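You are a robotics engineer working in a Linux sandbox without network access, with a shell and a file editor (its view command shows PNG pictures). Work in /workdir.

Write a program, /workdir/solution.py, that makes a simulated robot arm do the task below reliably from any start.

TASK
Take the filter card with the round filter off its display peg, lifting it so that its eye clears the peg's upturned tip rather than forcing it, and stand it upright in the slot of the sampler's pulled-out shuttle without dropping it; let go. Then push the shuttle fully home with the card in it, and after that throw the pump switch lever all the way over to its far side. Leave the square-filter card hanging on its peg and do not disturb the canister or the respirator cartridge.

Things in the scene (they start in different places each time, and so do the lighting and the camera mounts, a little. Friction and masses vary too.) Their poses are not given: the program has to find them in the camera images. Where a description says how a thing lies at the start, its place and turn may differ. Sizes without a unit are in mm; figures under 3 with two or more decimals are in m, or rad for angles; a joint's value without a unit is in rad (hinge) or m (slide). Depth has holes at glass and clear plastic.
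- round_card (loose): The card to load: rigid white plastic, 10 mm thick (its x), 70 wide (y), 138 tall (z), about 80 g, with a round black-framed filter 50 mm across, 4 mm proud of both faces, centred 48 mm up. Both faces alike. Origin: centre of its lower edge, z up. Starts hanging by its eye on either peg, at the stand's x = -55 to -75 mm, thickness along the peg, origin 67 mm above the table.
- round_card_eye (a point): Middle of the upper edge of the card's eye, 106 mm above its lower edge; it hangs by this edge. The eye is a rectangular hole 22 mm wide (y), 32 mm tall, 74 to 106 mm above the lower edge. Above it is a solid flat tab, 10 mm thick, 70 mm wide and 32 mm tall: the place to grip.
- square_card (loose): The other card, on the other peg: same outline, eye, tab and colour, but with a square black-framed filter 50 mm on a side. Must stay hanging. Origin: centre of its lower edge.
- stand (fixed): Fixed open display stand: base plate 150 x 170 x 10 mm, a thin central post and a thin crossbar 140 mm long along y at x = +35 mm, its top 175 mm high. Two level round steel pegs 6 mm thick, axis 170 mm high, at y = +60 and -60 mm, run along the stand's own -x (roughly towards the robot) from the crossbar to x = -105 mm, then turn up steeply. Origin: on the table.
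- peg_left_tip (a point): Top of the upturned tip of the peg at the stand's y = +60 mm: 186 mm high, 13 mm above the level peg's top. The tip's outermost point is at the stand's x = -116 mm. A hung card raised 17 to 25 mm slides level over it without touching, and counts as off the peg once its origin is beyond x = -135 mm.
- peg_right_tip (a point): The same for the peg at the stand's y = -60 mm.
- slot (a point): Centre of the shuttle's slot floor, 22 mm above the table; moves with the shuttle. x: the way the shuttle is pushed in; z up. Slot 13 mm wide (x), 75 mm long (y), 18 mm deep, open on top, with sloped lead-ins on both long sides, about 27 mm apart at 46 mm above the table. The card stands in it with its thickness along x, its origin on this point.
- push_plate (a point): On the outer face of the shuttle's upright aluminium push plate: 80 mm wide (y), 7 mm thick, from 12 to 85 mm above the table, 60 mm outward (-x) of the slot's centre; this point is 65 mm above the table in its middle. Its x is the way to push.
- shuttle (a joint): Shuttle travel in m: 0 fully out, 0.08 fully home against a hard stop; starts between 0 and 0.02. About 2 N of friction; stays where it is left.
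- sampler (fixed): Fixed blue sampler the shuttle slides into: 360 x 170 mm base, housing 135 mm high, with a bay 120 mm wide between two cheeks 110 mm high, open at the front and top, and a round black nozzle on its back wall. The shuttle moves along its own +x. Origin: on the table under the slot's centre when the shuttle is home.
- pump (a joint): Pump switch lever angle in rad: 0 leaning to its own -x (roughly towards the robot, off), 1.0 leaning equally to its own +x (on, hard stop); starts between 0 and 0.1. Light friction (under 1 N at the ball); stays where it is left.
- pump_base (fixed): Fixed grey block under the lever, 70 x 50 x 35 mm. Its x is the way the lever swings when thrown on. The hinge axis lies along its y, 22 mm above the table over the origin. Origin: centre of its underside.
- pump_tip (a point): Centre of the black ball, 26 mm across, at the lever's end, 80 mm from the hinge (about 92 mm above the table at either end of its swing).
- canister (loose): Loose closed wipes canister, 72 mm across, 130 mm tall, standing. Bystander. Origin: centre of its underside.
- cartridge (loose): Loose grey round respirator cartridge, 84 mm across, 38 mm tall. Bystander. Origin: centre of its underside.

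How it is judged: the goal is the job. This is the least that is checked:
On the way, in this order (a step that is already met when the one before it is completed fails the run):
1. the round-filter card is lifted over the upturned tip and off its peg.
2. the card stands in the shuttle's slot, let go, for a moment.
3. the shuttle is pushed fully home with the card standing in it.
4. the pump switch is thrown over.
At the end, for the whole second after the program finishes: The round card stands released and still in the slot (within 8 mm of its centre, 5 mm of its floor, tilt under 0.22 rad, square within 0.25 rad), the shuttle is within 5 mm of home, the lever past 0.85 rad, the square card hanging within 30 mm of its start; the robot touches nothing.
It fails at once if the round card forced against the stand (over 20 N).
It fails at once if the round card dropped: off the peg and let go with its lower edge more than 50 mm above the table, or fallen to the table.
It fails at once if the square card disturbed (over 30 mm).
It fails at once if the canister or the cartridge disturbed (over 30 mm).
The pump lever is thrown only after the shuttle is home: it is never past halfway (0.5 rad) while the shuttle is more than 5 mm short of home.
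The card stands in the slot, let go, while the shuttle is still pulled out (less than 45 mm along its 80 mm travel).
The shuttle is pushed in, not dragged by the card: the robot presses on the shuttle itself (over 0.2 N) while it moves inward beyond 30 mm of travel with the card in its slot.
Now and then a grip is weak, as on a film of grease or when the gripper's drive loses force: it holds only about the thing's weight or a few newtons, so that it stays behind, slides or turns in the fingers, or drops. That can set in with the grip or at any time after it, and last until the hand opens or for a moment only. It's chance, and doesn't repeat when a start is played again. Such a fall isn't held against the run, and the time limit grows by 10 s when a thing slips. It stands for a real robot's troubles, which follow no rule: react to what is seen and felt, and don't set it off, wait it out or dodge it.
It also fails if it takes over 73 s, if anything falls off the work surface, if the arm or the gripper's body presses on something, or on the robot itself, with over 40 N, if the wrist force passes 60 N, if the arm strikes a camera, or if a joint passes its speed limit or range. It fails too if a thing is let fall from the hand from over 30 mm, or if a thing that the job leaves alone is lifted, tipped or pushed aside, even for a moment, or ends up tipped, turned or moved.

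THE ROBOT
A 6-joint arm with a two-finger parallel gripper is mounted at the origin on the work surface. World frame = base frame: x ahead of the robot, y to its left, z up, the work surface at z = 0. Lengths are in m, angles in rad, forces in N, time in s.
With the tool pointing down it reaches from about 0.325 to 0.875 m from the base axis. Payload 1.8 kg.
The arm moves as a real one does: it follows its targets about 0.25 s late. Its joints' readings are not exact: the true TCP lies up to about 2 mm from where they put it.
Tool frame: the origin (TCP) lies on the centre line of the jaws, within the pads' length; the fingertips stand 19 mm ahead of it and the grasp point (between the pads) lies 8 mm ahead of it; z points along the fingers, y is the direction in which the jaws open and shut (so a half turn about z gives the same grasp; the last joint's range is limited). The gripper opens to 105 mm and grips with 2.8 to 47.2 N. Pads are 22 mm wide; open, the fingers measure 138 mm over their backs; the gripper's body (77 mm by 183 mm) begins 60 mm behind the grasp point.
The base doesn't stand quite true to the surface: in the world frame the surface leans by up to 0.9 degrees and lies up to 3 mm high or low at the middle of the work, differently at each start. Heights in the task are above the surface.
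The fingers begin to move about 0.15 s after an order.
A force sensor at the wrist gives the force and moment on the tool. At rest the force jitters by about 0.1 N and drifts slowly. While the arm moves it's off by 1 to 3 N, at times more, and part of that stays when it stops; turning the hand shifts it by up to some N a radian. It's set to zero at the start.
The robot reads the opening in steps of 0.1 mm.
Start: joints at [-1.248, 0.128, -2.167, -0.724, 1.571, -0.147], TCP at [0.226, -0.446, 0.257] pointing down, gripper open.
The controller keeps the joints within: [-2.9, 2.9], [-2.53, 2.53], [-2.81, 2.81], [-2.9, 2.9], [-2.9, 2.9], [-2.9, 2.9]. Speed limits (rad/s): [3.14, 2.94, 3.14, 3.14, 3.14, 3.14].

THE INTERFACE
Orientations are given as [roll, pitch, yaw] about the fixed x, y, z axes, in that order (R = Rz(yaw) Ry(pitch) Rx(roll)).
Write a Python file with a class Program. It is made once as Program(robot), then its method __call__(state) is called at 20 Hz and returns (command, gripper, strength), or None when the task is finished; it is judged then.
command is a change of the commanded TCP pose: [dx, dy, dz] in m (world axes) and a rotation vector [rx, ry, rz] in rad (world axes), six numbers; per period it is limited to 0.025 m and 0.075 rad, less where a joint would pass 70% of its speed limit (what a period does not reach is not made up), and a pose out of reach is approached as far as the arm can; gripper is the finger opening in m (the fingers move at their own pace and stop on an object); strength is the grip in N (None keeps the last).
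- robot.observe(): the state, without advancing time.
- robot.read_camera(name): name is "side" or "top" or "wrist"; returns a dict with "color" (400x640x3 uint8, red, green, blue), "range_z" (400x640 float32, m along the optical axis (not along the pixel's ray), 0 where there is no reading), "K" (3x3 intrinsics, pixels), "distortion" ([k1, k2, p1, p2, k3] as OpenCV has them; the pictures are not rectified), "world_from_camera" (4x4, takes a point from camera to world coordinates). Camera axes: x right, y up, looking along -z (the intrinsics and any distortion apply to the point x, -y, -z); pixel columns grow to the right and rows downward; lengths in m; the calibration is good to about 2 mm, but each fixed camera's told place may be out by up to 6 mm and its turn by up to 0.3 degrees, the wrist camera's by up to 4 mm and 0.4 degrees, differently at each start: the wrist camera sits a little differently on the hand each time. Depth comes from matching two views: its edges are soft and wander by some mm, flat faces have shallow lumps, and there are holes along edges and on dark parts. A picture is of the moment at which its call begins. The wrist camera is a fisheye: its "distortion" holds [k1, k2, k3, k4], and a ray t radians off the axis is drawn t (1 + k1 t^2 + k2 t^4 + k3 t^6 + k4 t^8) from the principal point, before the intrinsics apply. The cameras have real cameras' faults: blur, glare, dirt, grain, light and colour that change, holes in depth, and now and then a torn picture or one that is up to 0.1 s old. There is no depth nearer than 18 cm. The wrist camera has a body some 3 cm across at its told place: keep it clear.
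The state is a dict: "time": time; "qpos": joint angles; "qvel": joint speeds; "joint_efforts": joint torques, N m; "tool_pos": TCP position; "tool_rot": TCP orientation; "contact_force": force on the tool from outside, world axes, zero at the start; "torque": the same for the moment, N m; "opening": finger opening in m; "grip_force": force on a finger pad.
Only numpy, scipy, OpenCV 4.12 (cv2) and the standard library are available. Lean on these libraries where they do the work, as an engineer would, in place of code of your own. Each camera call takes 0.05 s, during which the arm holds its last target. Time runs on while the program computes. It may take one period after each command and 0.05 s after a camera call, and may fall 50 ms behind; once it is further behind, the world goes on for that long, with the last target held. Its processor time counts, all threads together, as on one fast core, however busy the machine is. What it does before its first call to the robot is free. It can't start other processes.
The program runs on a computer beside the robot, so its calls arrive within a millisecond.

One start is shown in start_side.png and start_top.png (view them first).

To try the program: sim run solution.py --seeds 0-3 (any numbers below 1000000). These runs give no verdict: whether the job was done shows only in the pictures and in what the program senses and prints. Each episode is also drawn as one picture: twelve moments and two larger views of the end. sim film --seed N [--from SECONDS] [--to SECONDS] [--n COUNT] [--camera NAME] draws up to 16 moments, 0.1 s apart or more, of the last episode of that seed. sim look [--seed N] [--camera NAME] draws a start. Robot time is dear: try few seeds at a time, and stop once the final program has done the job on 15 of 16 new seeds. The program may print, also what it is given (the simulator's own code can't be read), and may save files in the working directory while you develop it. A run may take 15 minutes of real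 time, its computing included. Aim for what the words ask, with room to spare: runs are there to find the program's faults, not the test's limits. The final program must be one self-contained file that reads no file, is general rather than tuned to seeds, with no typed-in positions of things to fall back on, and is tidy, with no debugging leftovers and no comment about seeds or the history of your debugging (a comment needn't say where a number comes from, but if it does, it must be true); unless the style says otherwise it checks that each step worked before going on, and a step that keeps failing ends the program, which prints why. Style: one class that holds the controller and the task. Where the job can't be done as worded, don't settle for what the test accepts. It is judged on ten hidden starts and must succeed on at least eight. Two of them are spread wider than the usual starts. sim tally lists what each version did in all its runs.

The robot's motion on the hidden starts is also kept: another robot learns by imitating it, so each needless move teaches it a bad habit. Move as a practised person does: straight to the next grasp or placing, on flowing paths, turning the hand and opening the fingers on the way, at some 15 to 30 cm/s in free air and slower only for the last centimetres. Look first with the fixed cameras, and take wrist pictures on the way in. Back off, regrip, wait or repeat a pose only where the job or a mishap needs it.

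View /workdir/start_side.png

View /workdir/start_top.png

```bash
cd /workdir; ls -la; sim --help; sim run --help; sim look --help; sim film --help; nproc; python3 -c "import cv2,scipy,numpy;print(cv2.__version__,scipy.__version__,numpy.__version__)"; python3 -c "import matplotlib"
```

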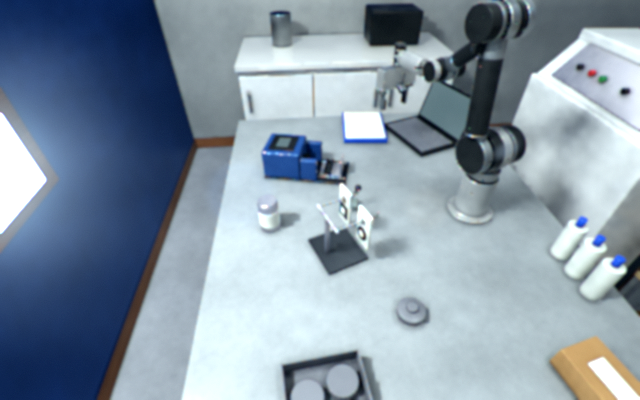

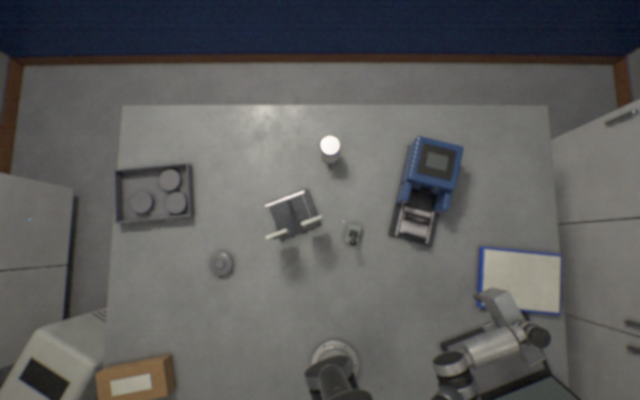

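```text
total 588
drwxr-xr-x  3 agent agent   4096 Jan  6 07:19 .
drwxr-xr-x 23 root  root    4096 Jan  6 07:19 ..
drwxr-xr-x  2 agent agent   4096 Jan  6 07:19 pics
-rw-r--r--  1 agent agent 316343 Jan  1  1970 start_side.png
-rw-r--r--  1 agent agent 269019 Jan  1  1970 start_top.png
usage: sim [-h] {run,look,film,tally} ...

positional arguments:
  {run,look,film,tally}

options:
  -h, --help            show this help message and exit
usage: sim run [-h] [--seeds SEEDS] [--film] program

positional arguments:
  program

options:
  -h, --help     show this help message and exit
  --seeds SEEDS
  --film
usage: sim look [-h] [--seed SEED] [--camera CAMERA]

options:
  -h, --help       show this help message and exit
  --seed SEED
  --camera CAMERA
usage: sim film [-h] [--seed SEED] [--from START] [--to STOP] [--n N]
                [--camera CAMERA]

options:
  -h, --help       show this help message and exit
  --seed SEED
  --from START
  --to STOP
  --n N
  --camera CAMERA
4
4.12.0 1.16.1 2.3.5
Traceback (most recent call last):
  File "<string>", line 1, in <module>
    import matplotlib
ModuleNotFoundError: No module named 'matplotlib'
```

```bash
cd /workdir; mkdir -p data; cat > dump.py <<'E'
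import numpy as np, pickle, time, os
class Program:
    def __init__(s, robot):
        s.r=robot
    def __call__(s, st):
        d={'st':st}
        for n in ['top','side','wrist']:
            d[n]=[s.r.read_camera(n) for _ in range(3)]
        i=0
        print(st, os.getcwd())
        f='/workdir/data/start_%d.pkl'%(time.time()*1000)
        pickle.dump(d,open(f,'wb')); print(f)
        for n in ['top','side','wrist']:
            print(n,d[n][0]['K'],d[n][0]['distortion'],d[n][0]['world_from_camera'])
        return None
E
time sim run dump.py --seeds 0-1; ls data pics; sim tally
```

```text
seed 0: ran (1.75 s)
  peaks (forces smoothed over 0.04 s; joint_speed as a share of its limit): {'wrist_N': 0.01, 'joint_speed': 0.0}
  printed:
    {'time': 0.0, 'qpos': array([-1.24771997,  0.12878196, -2.16785334, -0.72373192,  1.57080391,
           -0.14676003]), 'qvel': array([ 5.78045654e-04, -4.74034133e-04, -7.09987769e-04,  4.08178632e-04,
           -7.18459500e-04,  7.07601749e-05]), 'joint_efforts': array([-7.98109611e-02, -2.51104643e+01,  1.27477183e+01, -3.30066219e+00,
           -8.70751664e-03,  3.22762065e-03]), 'tool_pos': array([ 0.2261916 , -0.44533622,  0.25661035]), 'tool_rot': array([-3.14127703e+00,  2.08328879e-03, -1.10095962e+00]), 'contact_force': array([0., 0., 0.]), 'torque': array([-3.43765761e-05, -4.83689408e-04,  2.92588753e-04]), 'grip_force': 0.0, 'opening': 0.10536000000000001} /workdir
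    /workdir/data/start_1799220016264.pkl
    top [[332.28571429   0.         324.64285714]
     [  0.         332.28571429 200.92857143]
     [  0.           0.           1.        ]] [-0.0238  0.      0.      0.      0.    ] [[-0.0073301   0.9913686  -0.13089911  0.44125291]
     [-0.99995266 -0.00810447 -0.00538398  0.02836588]
     [-0.00639838  0.13085345  0.99138107  1.26275092]
     [ 0.          0.          0.          1.        ]]
    side [[333.71428571   0.         323.5       ]
     [  0.         333.71428571 205.78571429]
     [  0.           0.           1.        ]] [-0.0309  0.      0.      0.      0.    ] [[-0.99691911 -0.03544738  0.06996975  0.67181131]
     [ 0.07641175 -0.64028058  0.7643311   0.90927989]
     [ 0.01770674  0.76732279  0.64101654  0.86163141]
     [ 0.          0.          0.          1.        ]]
    wrist [[152.5    0.   320.5 ]
     [  0.   152.2  197.15]
     [  0.     0.     1.  ]] [ 0.1013 -0.0175  0.      0.    ] [[-0.8912611   0.43634168  0.12352969  0.2507918 ]
     [-0.45348922 -0.85690349 -0.24507946 -0.51781158]
     [-0.00108536 -0.27444918  0.96160099  0.39055327]
     [ 0.          0.          0.          1.        ]]
seed 1: ran (1.75 s)
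  peaks (forces smoothed over 0.04 s; joint_speed as a share of its limit): {'wrist_N': 0.01, 'joint_speed': 0.0}
  printed:
    {'time': 0.0, 'qpos': array([-1.24770174,  0.128812  , -2.16788942, -0.72375984,  1.57080506,
           -0.1466858 ]), 'qvel': array([-5.41809403e-05,  2.15591358e-04, -6.37882149e-04, -1.74584177e-04,
            1.01187702e-03,  1.22261123e-03]), 'joint_efforts': array([ 1.93771066e-01, -2.52752142e+01,  1.92582302e+01, -3.29591345e+00,
            1.29659328e-02,  8.02384160e-03]), 'tool_pos': array([ 0.22619679, -0.44532261,  0.25658518]), 'tool_rot': array([-3.14127046e+00,  2.12094383e-03, -1.10101561e+00]), 'contact_force': array([0., 0., 0.]), 'torque': array([0.00560624, 0.00373727, 0.00211249]), 'grip_force': 0.0, 'opening': 0.10536000000000001} /workdir
    /workdir/data/start_1799220015535.pkl
    top [[332.28571429   0.         324.64285714]
     [  0.         332.28571429 200.92857143]
     [  0.           0.           1.        ]] [-0.0238  0.      0.      0.      0.    ] [[-2.00385377e-02  9.91593183e-01 -1.27833546e-01  4.39350445e-01]
     [-9.99796181e-01 -2.01886371e-02  1.21552771e-04  5.05357537e-02]
     [-2.46025418e-03  1.27809927e-01  9.91795629e-01  1.28296340e+00]
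     [ 0.00000000e+00  0.00000000e+00  0.00000000e+00  1.00000000e+00]]
    side [[333.71428571   0.         323.5       ]
     [  0.         333.71428571 205.78571429]
     [  0.           0.           1.        ]] [-0.0309  0.      0.      0.      0.    ] [[-0.99413615 -0.07241161  0.08031116  0.68190432]
     [ 0.1080447  -0.63469203  0.76517473  0.93148408]
     [-0.00443468  0.76936505  0.63879398  0.86414718]
     [ 0.          0.          0.          1.        ]]
    wrist [[152.5    0.   320.5 ]
     [  0.   152.2  197.15]
     [  0.     0.     1.  ]] [ 0.1013 -0.0175  0.      0.    ] [[-0.89126546  0.43633148  0.12353426  0.25078973]
     [-0.45348066 -0.85690792 -0.24507981 -0.51781436]
     [-0.00107855 -0.27445157  0.96160032  0.3905533 ]
     [ 0.          0.          0.          1.        ]]
2 run
data:
start_1799220015535.pkl
start_1799220016264.pkl

pics:
version 1, dump.py: 2 runs, on seeds 0-1; peak wrist force 0 N, highest fall 0 mm, largest shift of a thing to be left alone 0 mm
The program as it stands hasn't run.

real	0m6.971s
user	0m0.037s
sys	0m0.004s
```

```bash
cd /workdir; mv data/start_1799220016264.pkl data/s0.pkl; mv data/start_1799220015535.pkl data/s1.pkl
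cat > lib.py <<'E'
import numpy as np, cv2, pickle
def load(i): return pickle.load(open(f'/workdir/data/s{i}.pkl','rb'))
def rays(c,fish=False):
    u,v=np.meshgrid(np.arange(640.),np.arange(400.)); p=np.stack([u,v],-1).reshape(-1,1,2)
    if fish: n=cv2.fisheye.undistortPoints(p,c['K'],np.array(c['distortion'][:4]))
    else: n=cv2.undistortPoints(p,c['K'],np.array(c['distortion']))
    n=n.reshape(400,640,2)
    return np.dstack([n[...,0],-n[...,1],-np.ones((400,640))])
def cloud(c,fish=False):
    T=c['world_from_camera']; return (rays(c,fish)*c['range_z'][...,None])@T[:3,:3].T+T[:3,3]
def save(n,im): cv2.imwrite('/workdir/pics/'+n,im[...,::-1] if im.ndim==3 else im)
def cmap(z,lo,hi,ok=None):
    im=cv2.applyColorMap((np.clip((z-lo)/(hi-lo),0,1)*255).astype(np.uint8),cv2.COLORMAP_TURBO)[...,::-1].copy()
    if ok is not None: im[~ok]=0
    return im
E
cat > v.py <<'E'
from lib import *
d=load(0)
rows=[]
for n,box in [('top',(200,110,480,290)),('side',(200,110,480,290))]:
    c=d[n][0];P=cloud(c);h=cmap(P[...,2],-0.02,0.22,c['range_z']>0)
    x0,y0,x1,y1=box
    rows.append(np.hstack([cv2.resize(i[y0:y1,x0:x1],None,fx=3.2,fy=3.2,interpolation=cv2.INTER_NEAREST) for i in (c['color'],h)]))
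save('a.png',np.vstack(rows))
c=d['wrist'][0];P=cloud(c,True);save('b.png',np.hstack([c['color'],cmap(P[...,2],-0.02,0.22,c['range_z']>0)]))
E
python3 v.py
```

View /workdir/pics/a.png

View /workdir/pics/b.png

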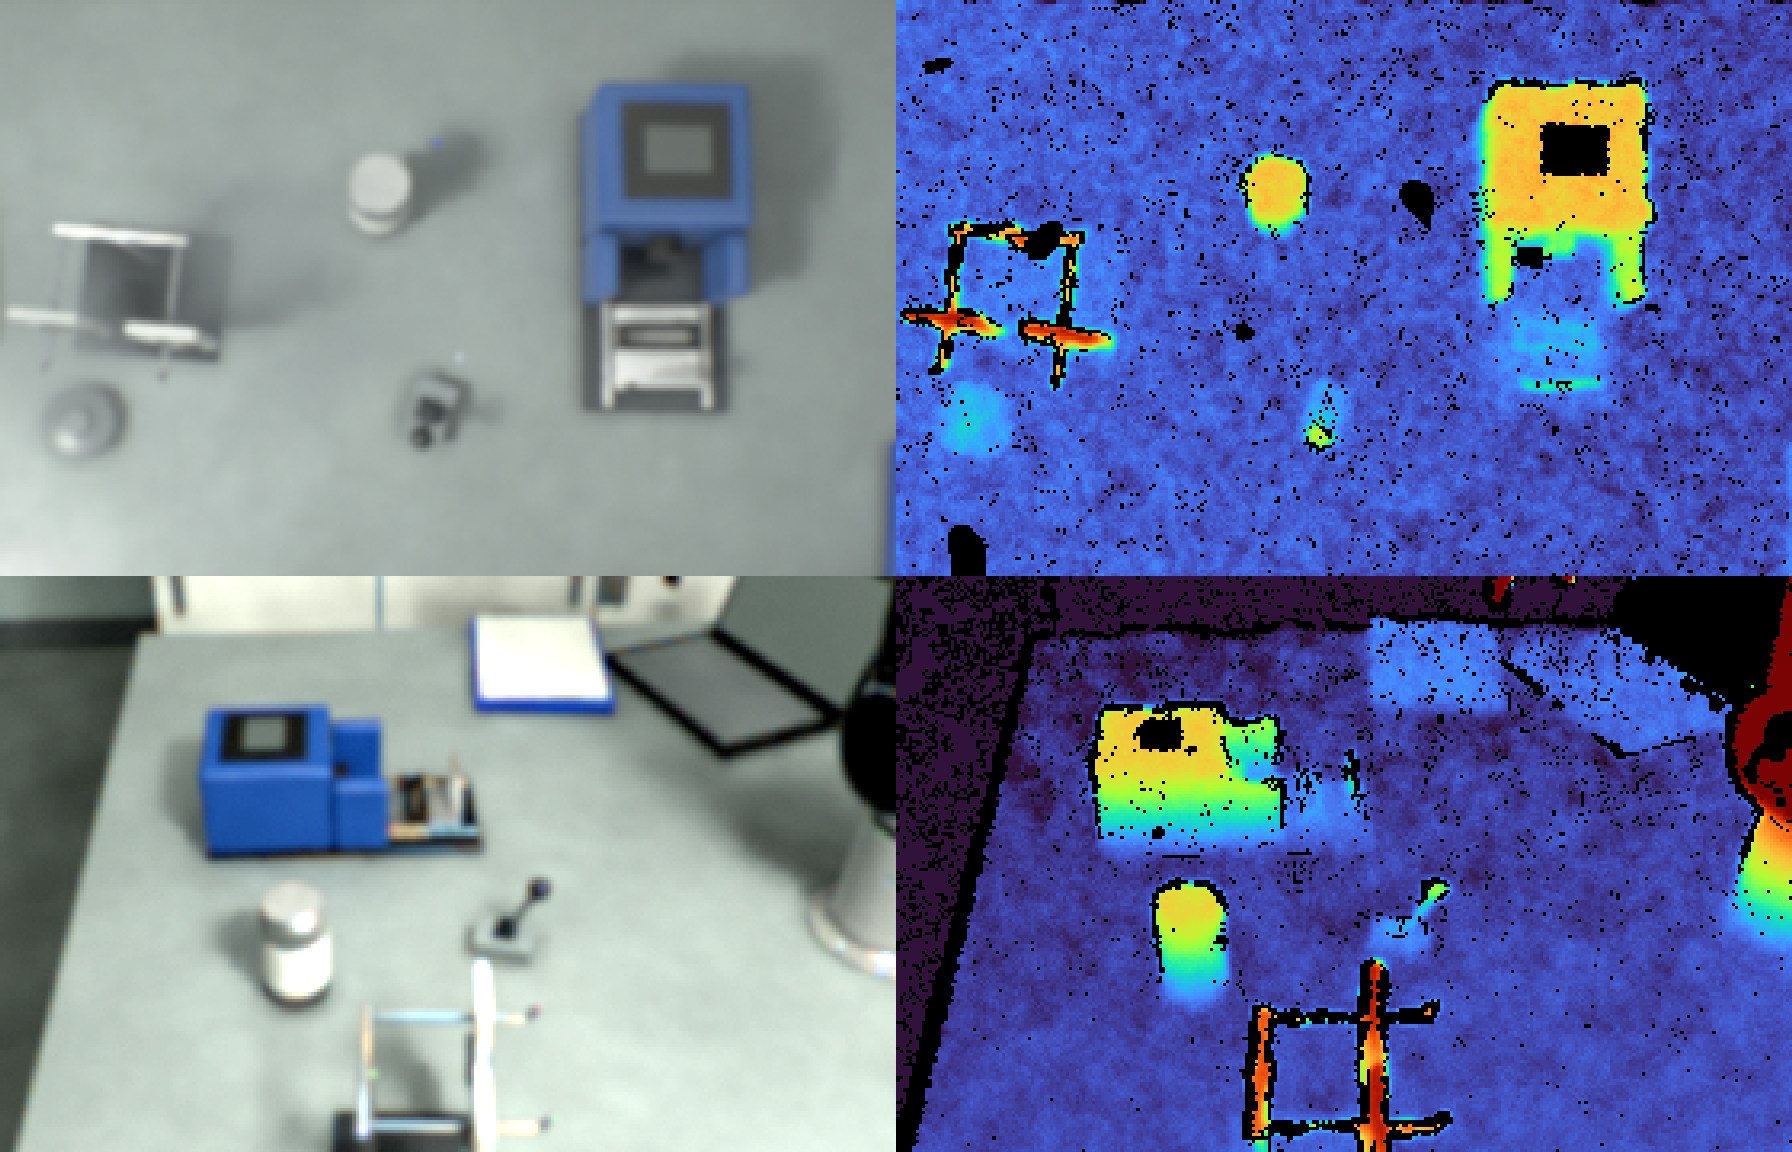

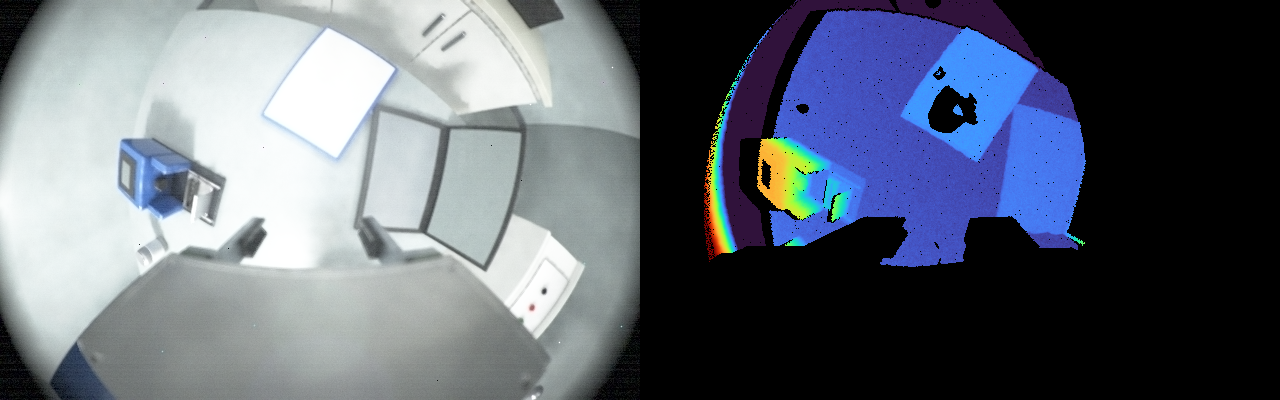

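```bash
cd /workdir; cat > dump.py <<'E'
import numpy as np, pickle
class Program:
    def __init__(s, robot):
        s.r=robot
    def __call__(s, st):
        d={'st':st}
        for n in ['top','side','wrist']:
            d[n]=[s.r.read_camera(n) for _ in range(2)]
        pickle.dump(d,open('/workdir/data/last.pkl','wb'))
        return None
E
for i in $(seq 2 19); do sim run dump.py --seeds $i >/dev/null; mv data/last.pkl data/s$i.pkl; done
cat > v.py <<'E'
from lib import *
ims=[load(i)['top'][0]['color'][80:340,140:520] for i in range(20)]
save('a.png',np.vstack([np.hstack(ims[i:i+5]) for i in range(0,20,5)]))
ims=[load(i)['side'][0]['color'][100:360,160:540] for i in range(20)]
save('b.png',np.vstack([np.hstack(ims[i:i+5]) for i in range(0,20,5)]))
E
python3 v.py
```

View /workdir/pics/a.png

View /workdir/pics/b.png

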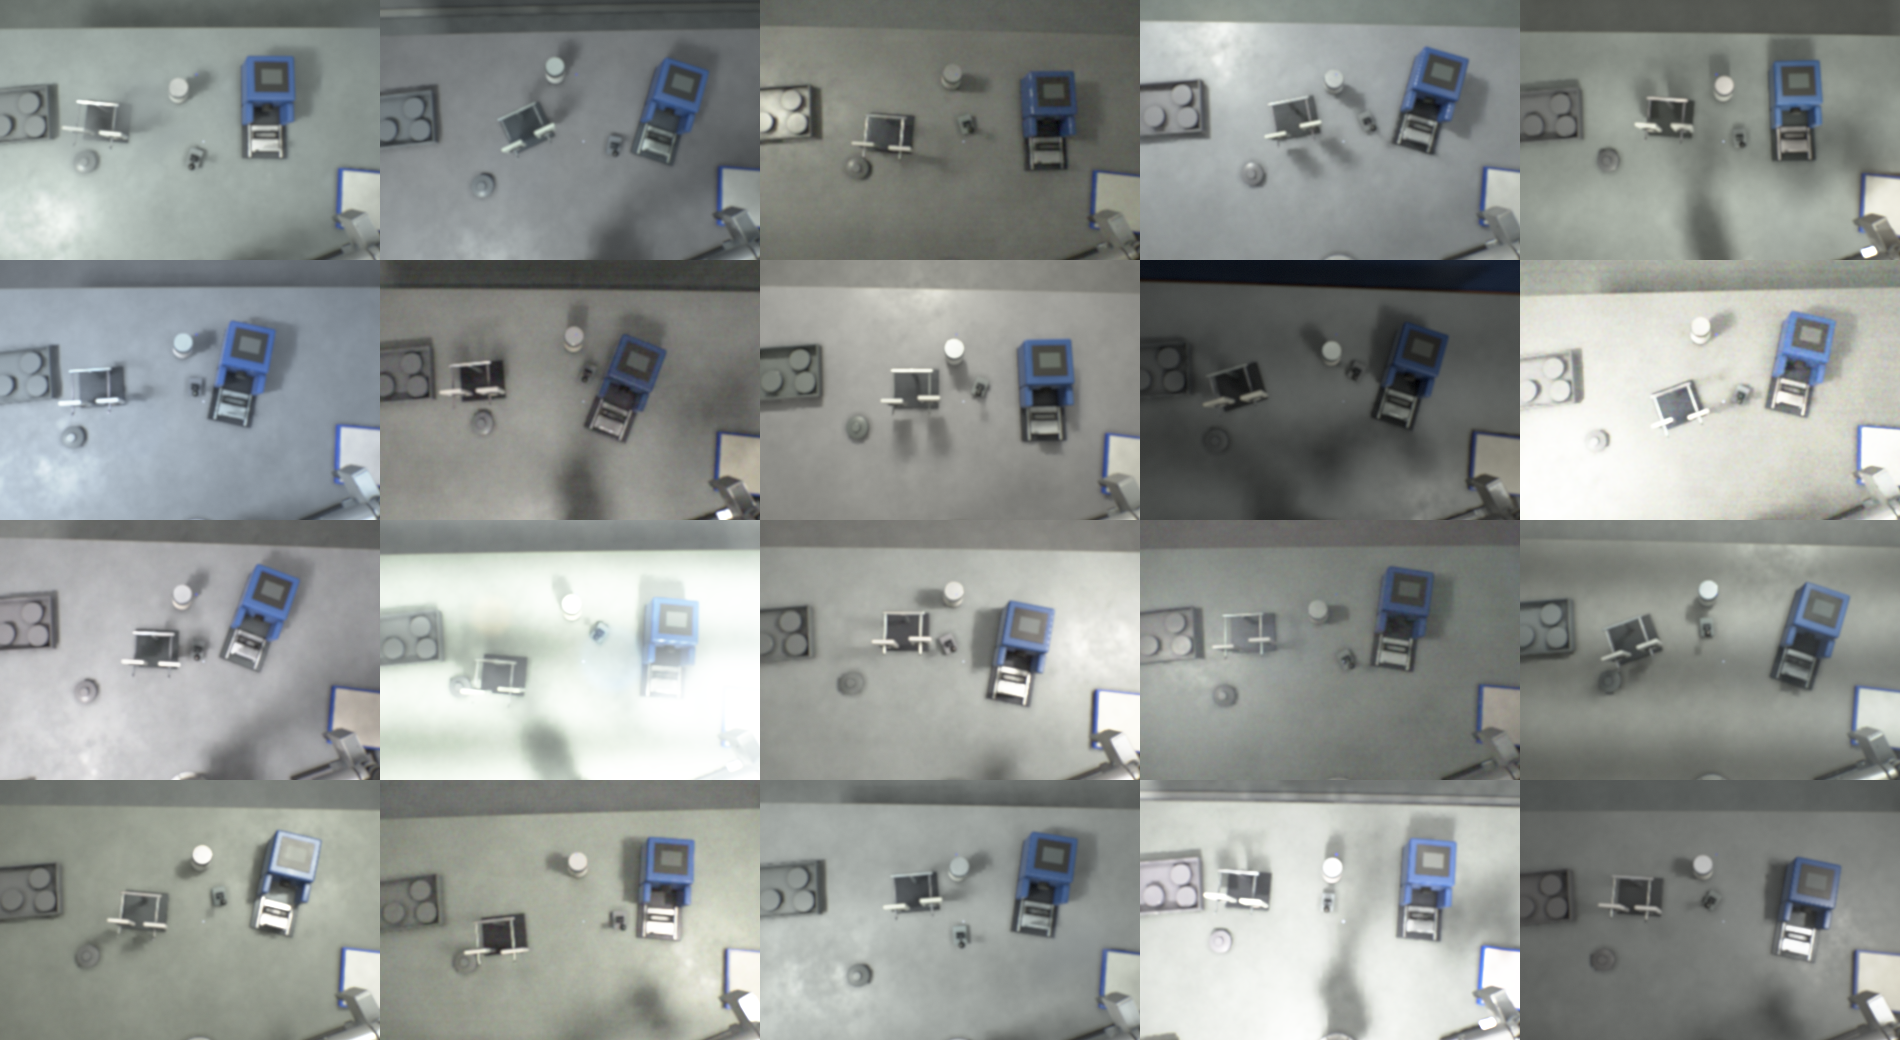

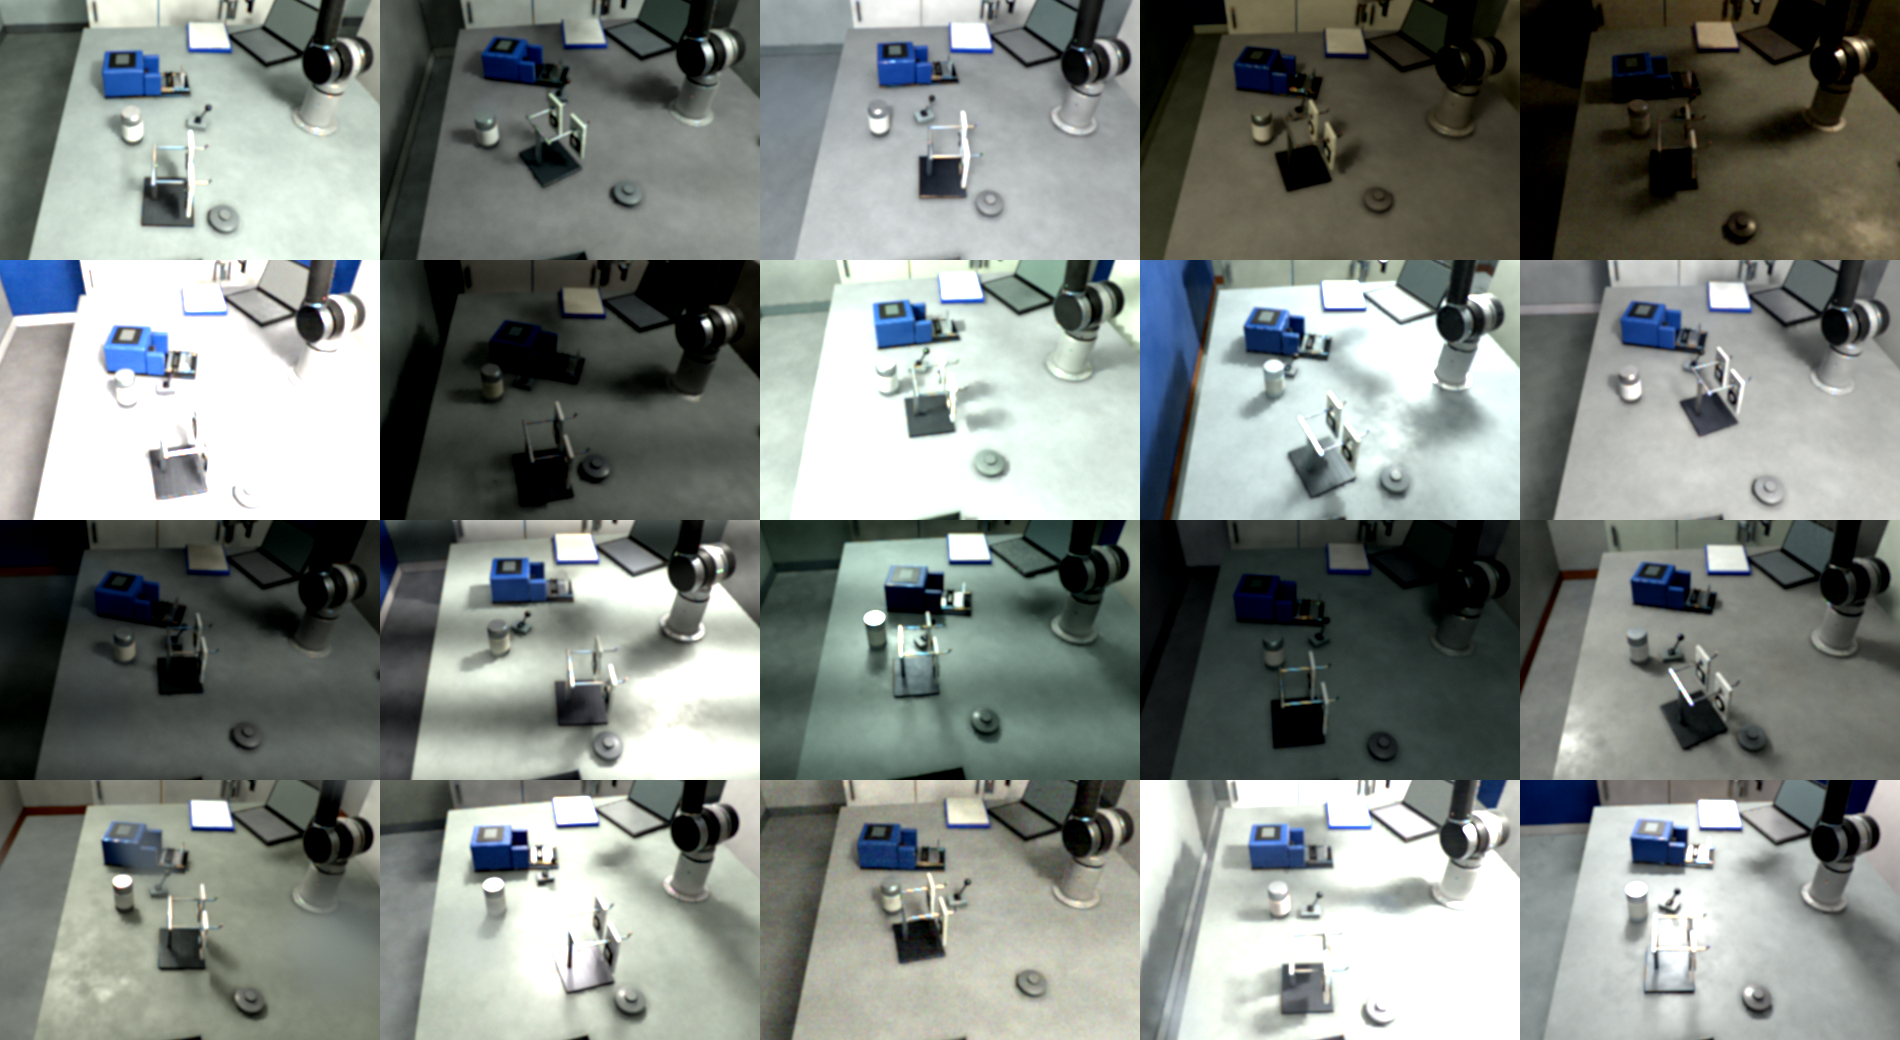

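```bash
cd /workdir; cat >> lib.py <<'E'
def plane(P,ok):
    p=P[ok][::23]; p=p[(abs(p[:,2])<0.03)&(p[:,0]>0.2)&(p[:,0]<0.85)&(abs(p[:,1])<0.5)]
    A=np.c_[p[:,:2],np.ones(len(p))]; k=np.ones(len(p),bool)
    for t in (0.012,0.006,0.005,0.004):
        c=np.linalg.lstsq(A[k],p[k,2],rcond=None)[0]; k=abs(A@c-p[:,2])<t
    return c
def ortho(p,x0,x1,y0,y1,res):
    H=np.full((int((x1-x0)/res),int((y1-y0)/res)),-1.0)
    i=((x1-p[:,0])/res).astype(int); j=((y1-p[:,1])/res).astype(int)
    k=(p[:,0]<x1)&(p[:,1]<y1)&(i<H.shape[0])&(j<H.shape[1])
    np.maximum.at(H,(i[k],j[k]),p[k,2]); return H
E
cat > v.py <<'E'
from lib import *
ims=[]
for i in range(20):
    d=load(i);c=d['top'][0];P=cloud(c);ok=c['range_z']>0;pl=plane(P,ok)
    c2=d['side'][0];c3=d['wrist'][0]
    print(i,pl.round(4),plane(cloud(c2),c2['range_z']>0).round(4),plane(cloud(c3,True),c3['range_z']>0).round(4))
    p=P[ok];p[:,2]-=p[:,:2]@pl[:2]+pl[2]
    H=ortho(p,0.15,0.95,-0.65,0.65,0.005); ims.append(cv2.resize(cmap(H,-0.02,0.22,H>-1),None,fx=1.8,fy=1.8,interpolation=0))
save('a.png',np.vstack([np.hstack(ims[i:i+4]) for i in range(0,20,4)]))
E
python3 v.py
```

View /workdir/pics/a.png

```text
0 [-0.0011  0.0095  0.0045] [-0.0039  0.011  -0.0016] [0.009  0.0129 0.0032]
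1 [-0.0123  0.0039  0.0034] [-0.0158 -0.0032  0.0094] [-0.0066  0.0018  0.0058]
2 [0.0075 0.0109 0.0042] [ 0.007   0.0126 -0.0111] [ 0.0047  0.0097 -0.004 ]
3 [ 0.0144 -0.0007 -0.0103] [ 0.0166 -0.0014 -0.0057] [ 0.0219  0.0082 -0.0092]
4 [-0.009  -0.0044  0.0008] [-0.0103 -0.0001 -0.0009] [-0.0036  0.0016  0.005 ]
5 [-0.0005  0.0141  0.0045] [ 0.0001  0.0168 -0.0043] [ 0.0043  0.0126 -0.0051]
6 [-0.0106 -0.0026  0.005 ] [-0.0068  0.0024  0.0059] [-0.0052  0.0063  0.012 ]
7 [ 0.0117  0.0118 -0.0019] [0.0065 0.0101 0.0008] [ 0.0092  0.0154 -0.0025]
8 [-0.0059 -0.0004  0.0066] [-0.0073 -0.0036  0.0093] [-0.0042  0.0005  0.0036]
9 [-0.0092 -0.0075  0.0009] [-0.0123 -0.0015 -0.0009] [-0.0048 -0.0083  0.003 ]
10 [-0.0106  0.0079  0.0114] [-0.0132  0.0081  0.0115] [-0.0023  0.0087  0.0034]
11 [ 0.0035 -0.0068 -0.0016] [ 0.0036 -0.0039 -0.0015] [ 0.0057 -0.0058 -0.0088]
12 [ 0.0119 -0.0048 -0.0068] [ 0.0094 -0.0082 -0.0037] [ 0.0169 -0.003  -0.0021]
13 [-0.0037  0.0055  0.0036] [-0.0118  0.0029  0.0093] [-0.0049  0.0007  0.004 ]
14 [ 0.0059 -0.0069  0.0057] [ 0.0086 -0.0088 -0.0012] [ 0.015  -0.0043 -0.0061]
15 [ 0.0022  0.0139 -0.0016] [ 0.0006  0.0099 -0.0032] [ 0.0072  0.0186 -0.0005]
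16 [-0.0018 -0.0087  0.0047] [ 0.0002 -0.0072  0.0046] [ 0.0002 -0.0047  0.0052]
17 [0.0027 0.0137 0.0005] [ 0.005   0.0088 -0.0024] [ 0.0062  0.0113 -0.001 ]
18 [ 0.0127  0.0053 -0.0142] [ 0.0143  0.0061 -0.0127] [ 0.0173  0.004  -0.0042]
19 [ 0.0098  0.0093 -0.0118] [ 0.0116  0.0071 -0.0098] [ 0.0158  0.004  -0.0104]
```

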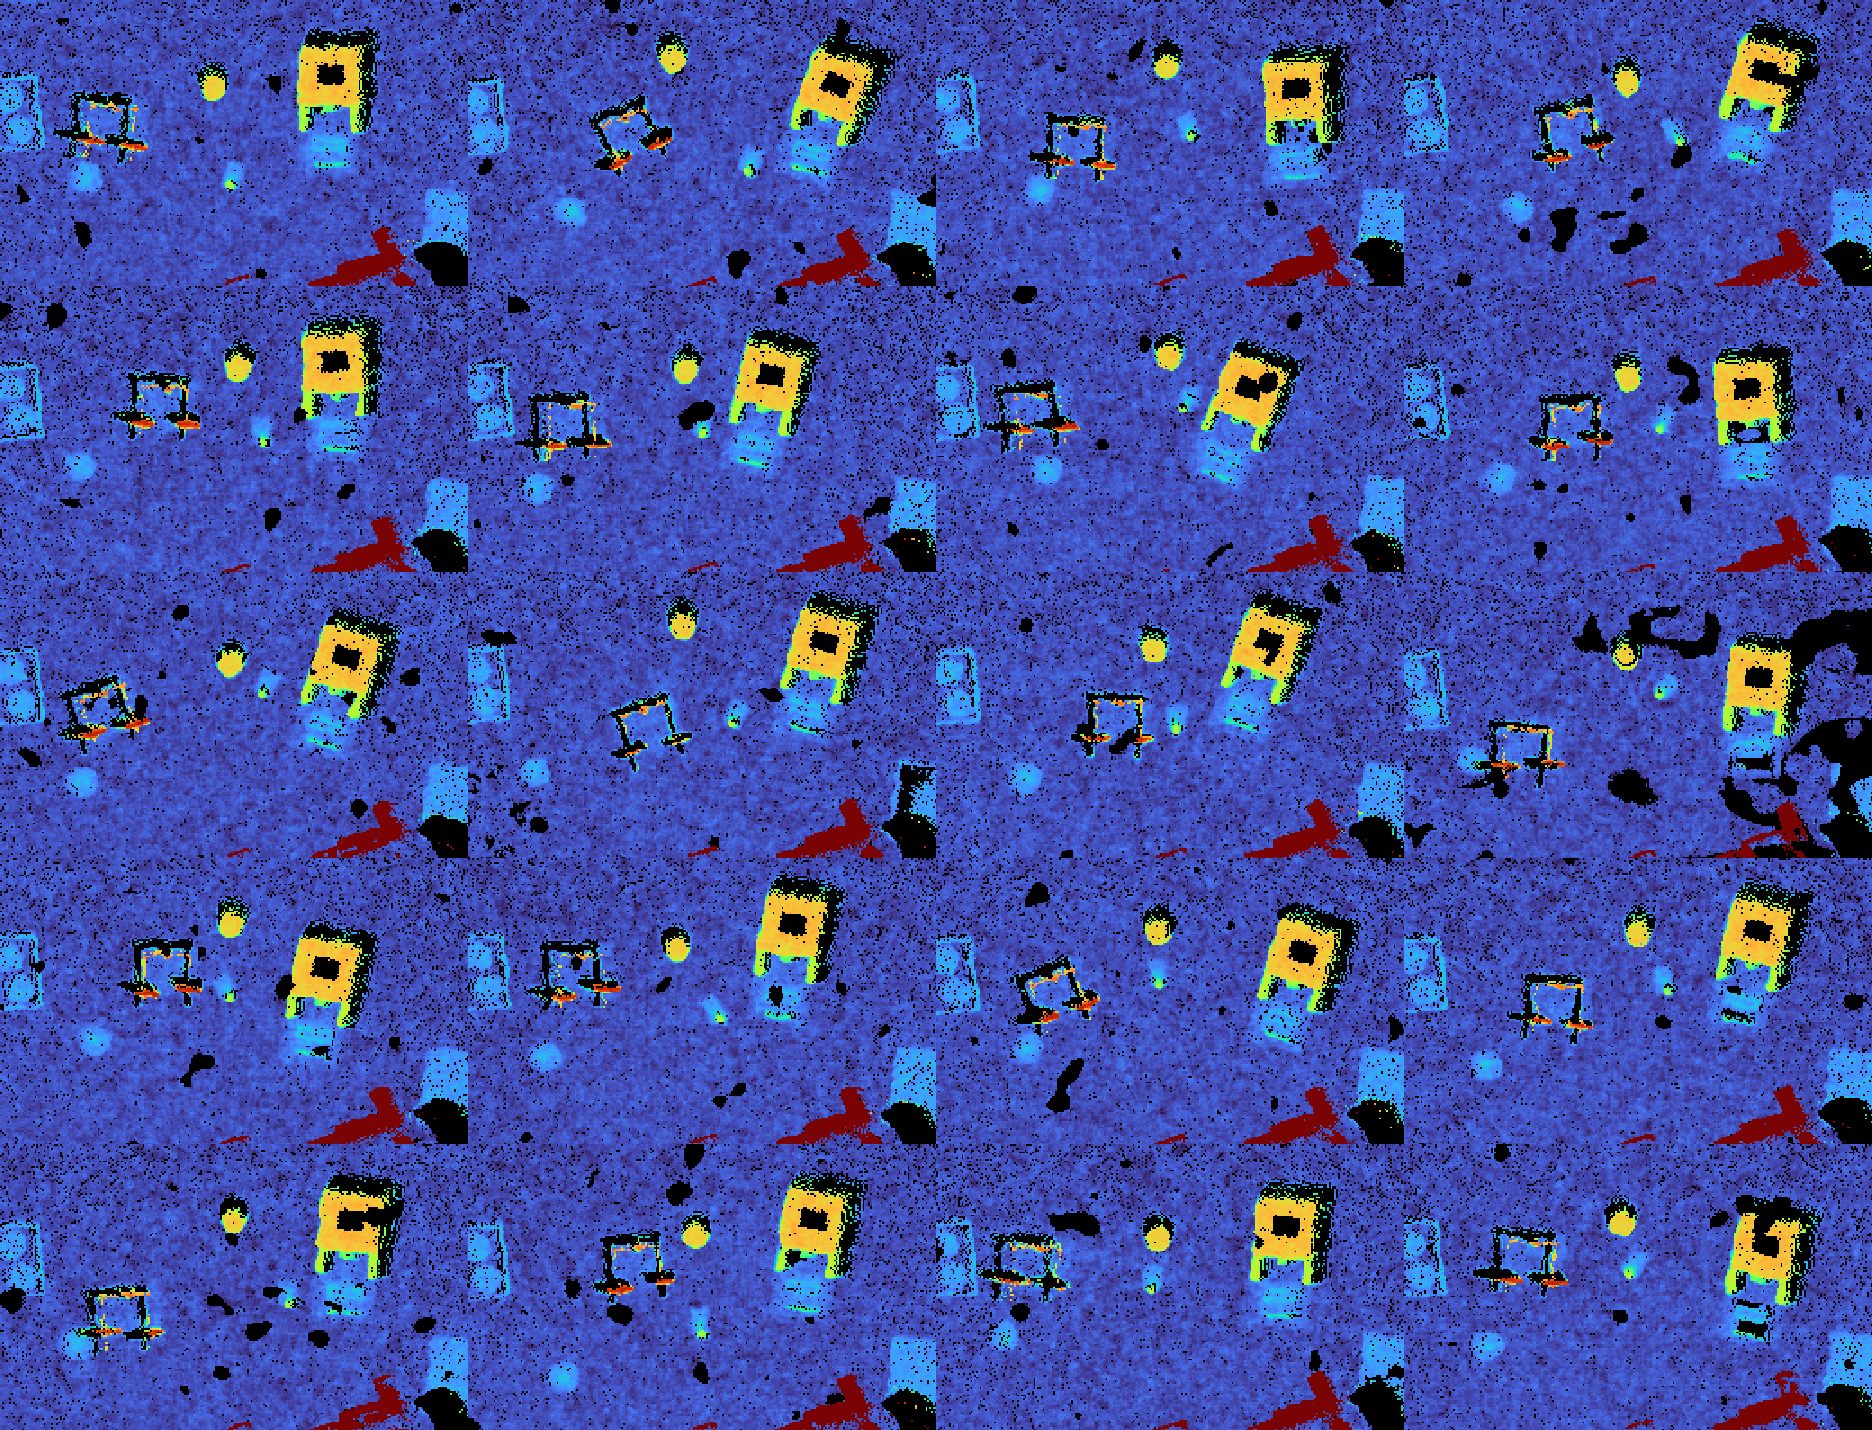

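```bash
cd /workdir; cat > explore.py <<'E'
import numpy as np, pickle
from scipy.spatial.transform import Rotation as Ro
class Program:
    def __init__(s, robot):
        s.r=robot; st=robot.observe(); s.p=st['tool_pos'].copy(); s.R=Ro.from_euler('xyz',st['tool_rot']); s.yaw=st['tool_rot'][2]
        s.g=s.run(); s.op=0.105; s.fr=[]; s.log=[]
    def __call__(s, st):
        s.st=st; s.log.append((st,s.p.copy(),s.yaw))
        c=next(s.g,None)
        if c is None: pickle.dump((s.fr,s.log),open('/workdir/data/ex.pkl','wb'))
        return c
    def to(s,p,yaw):
        R=Ro.from_euler('xyz',[np.pi,0,yaw]); c=np.r_[p-s.p,(R*s.R.inv()).as_rotvec()]; s.p=p;s.R=R;s.yaw=yaw
        return c,s.op,30
    def snap(s,tag):
        st=s.r.observe(); s.fr.append((tag,st,s.r.read_camera('wrist')))
    def go(s,p,yaw,tag,ev=0):
        p=np.array(p);p0=s.p.copy();y0=s.yaw
        n=int(max(np.linalg.norm(p-p0)/0.0125,abs(yaw-y0)/0.05,4))
        for i in range(1,n+1):
            yield s.to(p0+(p-p0)*i/n,y0+(yaw-y0)*i/n)
            if ev and i%ev==0: s.snap(tag+'_m')
        for i in range(14): yield s.to(p,yaw)
        s.snap(tag); s.snap(tag)
    def run(s):
        s.op=0.03
        yield from s.go([0.38,0.2,0.25],1.0,'a',7)
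        yield from s.go([0.40,0.33,0.24],1.45,'b')
        yield from s.go([0.48,0.29,0.25],1.45,'c')
        yield from s.go([0.545,0.275,0.25],1.45,'d')
        yield from s.go([0.43,0.0,0.25],1.5,'e')
        yield from s.go([0.50,-0.2,0.23],1.57,'f')
        yield from s.go([0.54,-0.27,0.19],1.57,'g')
        yield from s.go([0.44,-0.27,0.17],0,'h')
        s.op=0.0
        yield from s.go([0.40,0.0,0.15],0,'i')
E
sim run explore.py --seeds 0
cat > v.py <<'E'
from lib import *
fr,log=pickle.load(open('data/ex.pkl','rb'))
print([f[0] for f in fr])
ims=[];last=None
for tag,st,c in fr:
    if tag==last and not tag.endswith('_m'): continue
    last=tag
    ims.append(c['color'][:300,80:560])
while len(ims)%4: ims.append(ims[0]*0)
save('a.png',np.vstack([np.hstack(ims[i:i+4]) for i in range(0,len(ims),4)]))
for st,p,y in log[:14]+log[45:75]: print(round(st['time'],2),p.round(4),(st['tool_pos']-p).round(4),round(y-st['tool_rot'][2],3),st['contact_force'].round(2),st['opening'])
E
python3 v.py
```

View /workdir/pics/a.png

```text
seed 0: ran (17.55 s)
  peaks (forces smoothed over 0.04 s; joint_speed as a share of its limit): {'wrist_N': 1.53, 'joint_speed': 0.3}
seed 0 drawn, picture: /workdir/pics/film_21_0.png
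1 run
['a_m', 'a_m', 'a_m', 'a_m', 'a_m', 'a_m', 'a_m', 'a', 'a', 'b', 'b', 'c', 'c', 'd', 'd', 'e', 'e', 'f', 'f', 'g', 'g', 'h', 'h', 'i', 'i']
0.0 [ 0.2262 -0.4453  0.2566] [0. 0. 0.] 0.0 [0. 0. 0.] 0.10536000000000001
0.05 [ 0.2291 -0.4332  0.2565] [-0.0029 -0.0121  0.0001] 0.04 [-0.02 -0.    0.01] 0.10536000000000001
0.1 [ 0.232  -0.421   0.2564] [-0.0058 -0.0243  0.0002] 0.079 [-0.   -0.05  0.03] 0.10536000000000001
0.15 [ 0.2349 -0.4088  0.2562] [-0.0088 -0.0363  0.0006] 0.115 [-0.12 -1.09  0.92] 0.10536000000000001
0.2 [ 0.2378 -0.3966  0.2561] [-0.0116 -0.045   0.    ] 0.142 [-1.   -0.47  0.57] 0.10116
0.25 [ 0.2407 -0.3845  0.256 ] [-0.0133 -0.0503 -0.0008] 0.161 [-0.08 -0.34 -0.32] 0.0936
0.3 [ 0.2436 -0.3723  0.2559] [-0.0142 -0.0538 -0.0007] 0.174 [-0.9  -0.09  0.4 ] 0.08472
0.35 [ 0.2465 -0.3601  0.2557] [-0.0145 -0.0562 -0.0001] 0.182 [-0.55  1.69  1.03] 0.07536
0.45 [ 0.2494 -0.3479  0.2556] [-0.0118 -0.0469  0.0011] 0.152 [-0.27  0.57  0.85] 0.0564
0.5 [ 0.2523 -0.3358  0.2555] [-0.0121 -0.0489  0.0018] 0.16 [-1.04  0.57  0.51] 0.0468
0.55 [ 0.2552 -0.3236  0.2554] [-0.0127 -0.052   0.0024] 0.169 [-1.31  0.44 -1.07] 0.03744
0.6 [ 0.2581 -0.3114  0.2552] [-0.0133 -0.0548  0.0023] 0.177 [-2.3  -0.34  0.01] 0.03264
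0.65 [ 0.261  -0.2992  0.2551] [-0.0138 -0.0569  0.002 ] 0.184 [-1.97  1.04 -0.03] 0.03096
0.7 [ 0.2639 -0.287   0.255 ] [-0.014  -0.0585  0.002 ] 0.189 [-2.7  -0.27 -0.06] 0.03036
2.55 [0.3568 0.1026 0.251 ] [-0.0152 -0.0534  0.    ] 0.171 [-5.95 -4.07 -0.2 ] 0.030000000000000002
2.6 [0.3597 0.1148 0.2509] [-0.0158 -0.0561  0.0002] 0.179 [-6.26 -5.32 -0.31] 0.030000000000000002
2.65 [0.3626 0.1269 0.2507] [-0.0161 -0.0583  0.0006] 0.186 [-5.43 -4.67  0.16] 0.030000000000000002
2.7 [0.3655 0.1391 0.2506] [-0.0163 -0.0599  0.0009] 0.19 [-5.92 -3.85 -0.92] 0.030000000000000002
2.75 [0.3684 0.1513 0.2505] [-0.0164 -0.061   0.0011] 0.193 [-4.97 -3.69 -1.32] 0.030000000000000002
2.85 [0.3713 0.1635 0.2504] [-0.0136 -0.0503  0.0011] 0.157 [-5.12 -5.69  0.86] 0.030000000000000002
2.9 [0.3742 0.1756 0.2502] [-0.0141 -0.0519  0.0008] 0.162 [-5.1  -5.56  0.42] 0.030000000000000002
2.95 [0.3771 0.1878 0.2501] [-0.0149 -0.0546  0.0005] 0.171 [-5.1  -5.3   0.32] 0.030000000000000002
3.0 [0.38 0.2  0.25] [-0.0156 -0.0573  0.0006] 0.179 [-6.58 -7.39  0.42] 0.030000000000000002
3.05 [0.38 0.2  0.25] [-0.013  -0.0472  0.001 ] 0.145 [-6.02 -6.93  1.11] 0.030000000000000002
3.1 [0.38 0.2  0.25] [-0.0102 -0.0366  0.0013] 0.111 [-4.64 -4.43  0.7 ] 0.030000000000000002
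3.15 [0.38 0.2  0.25] [-0.0079 -0.0269  0.001 ] 0.079 [-4.96 -5.09 -0.11] 0.030000000000000002
3.2 [0.38 0.2  0.25] [-0.0064 -0.0192  0.0001] 0.055 [-5.72 -5.92 -0.25] 0.030000000000000002
3.25 [0.38 0.2  0.25] [-0.0051 -0.0136 -0.0003] 0.038 [-5.39 -5.89  0.03] 0.030000000000000002
3.3 [0.38 0.2  0.25] [-0.0039 -0.0096 -0.0002] 0.025 [-5.33 -6.15 -0.38] 0.030000000000000002
3.35 [0.38 0.2  0.25] [-0.0028 -0.0068  0.0002] 0.017 [-5.63 -6.65  0.06] 0.030000000000000002
3.4 [0.38 0.2  0.25] [-0.0019 -0.005   0.0006] 0.012 [-5.73 -6.38  0.22] 0.030000000000000002
3.45 [0.38 0.2  0.25] [-0.0013 -0.0037  0.0009] 0.008 [-5.68 -6.19  0.25] 0.030000000000000002
3.5 [0.38 0.2  0.25] [-0.0009 -0.0029  0.0012] 0.006 [-5.39 -5.98 -0.24] 0.030000000000000002
3.55 [0.38 0.2  0.25] [-0.0006 -0.0023  0.0013] 0.004 [-5.42 -6.4  -0.26] 0.030000000000000002
3.6 [0.38 0.2  0.25] [-0.0004 -0.0019  0.0013] 0.003 [-5.75 -6.15 -0.36] 0.030000000000000002
3.65 [0.38 0.2  0.25] [-0.0002 -0.0014  0.0012] 0.002 [-5.67 -6.27 -0.28] 0.030000000000000002
3.7 [0.38 0.2  0.25] [-0.0001 -0.0012  0.0011] 0.002 [-5.56 -6.35 -0.13] 0.030000000000000002
3.85 [0.382 0.213 0.249] [-0.0019 -0.0138  0.002 ] 0.046 [-5.48 -6.36 -0.13] 0.030000000000000002
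3.9 [0.384 0.226 0.248] [-0.0039 -0.0266  0.003 ] 0.09 [-5.52 -7.05 -0.55] 0.030000000000000002
3.95 [0.386 0.239 0.247] [-0.0055 -0.038   0.0042] 0.128 [-5.72 -7.03 -0.47] 0.030000000000000002
4.0 [0.388 0.252 0.246] [-0.0065 -0.0467  0.0057] 0.157 [-6.39 -6.96 -0.12] 0.030000000000000002
4.05 [0.39  0.265 0.245] [-0.0069 -0.0526  0.0069] 0.178 [-5.22 -7.43  0.52] 0.030000000000000002
4.1 [0.392 0.278 0.244] [-0.0073 -0.0566  0.0072] 0.191 [-4.91 -7.82  0.19] 0.030000000000000002
4.15 [0.394 0.291 0.243] [-0.0076 -0.0593  0.0071] 0.2 [-4.83 -8.41 -0.47] 0.030000000000000002
```

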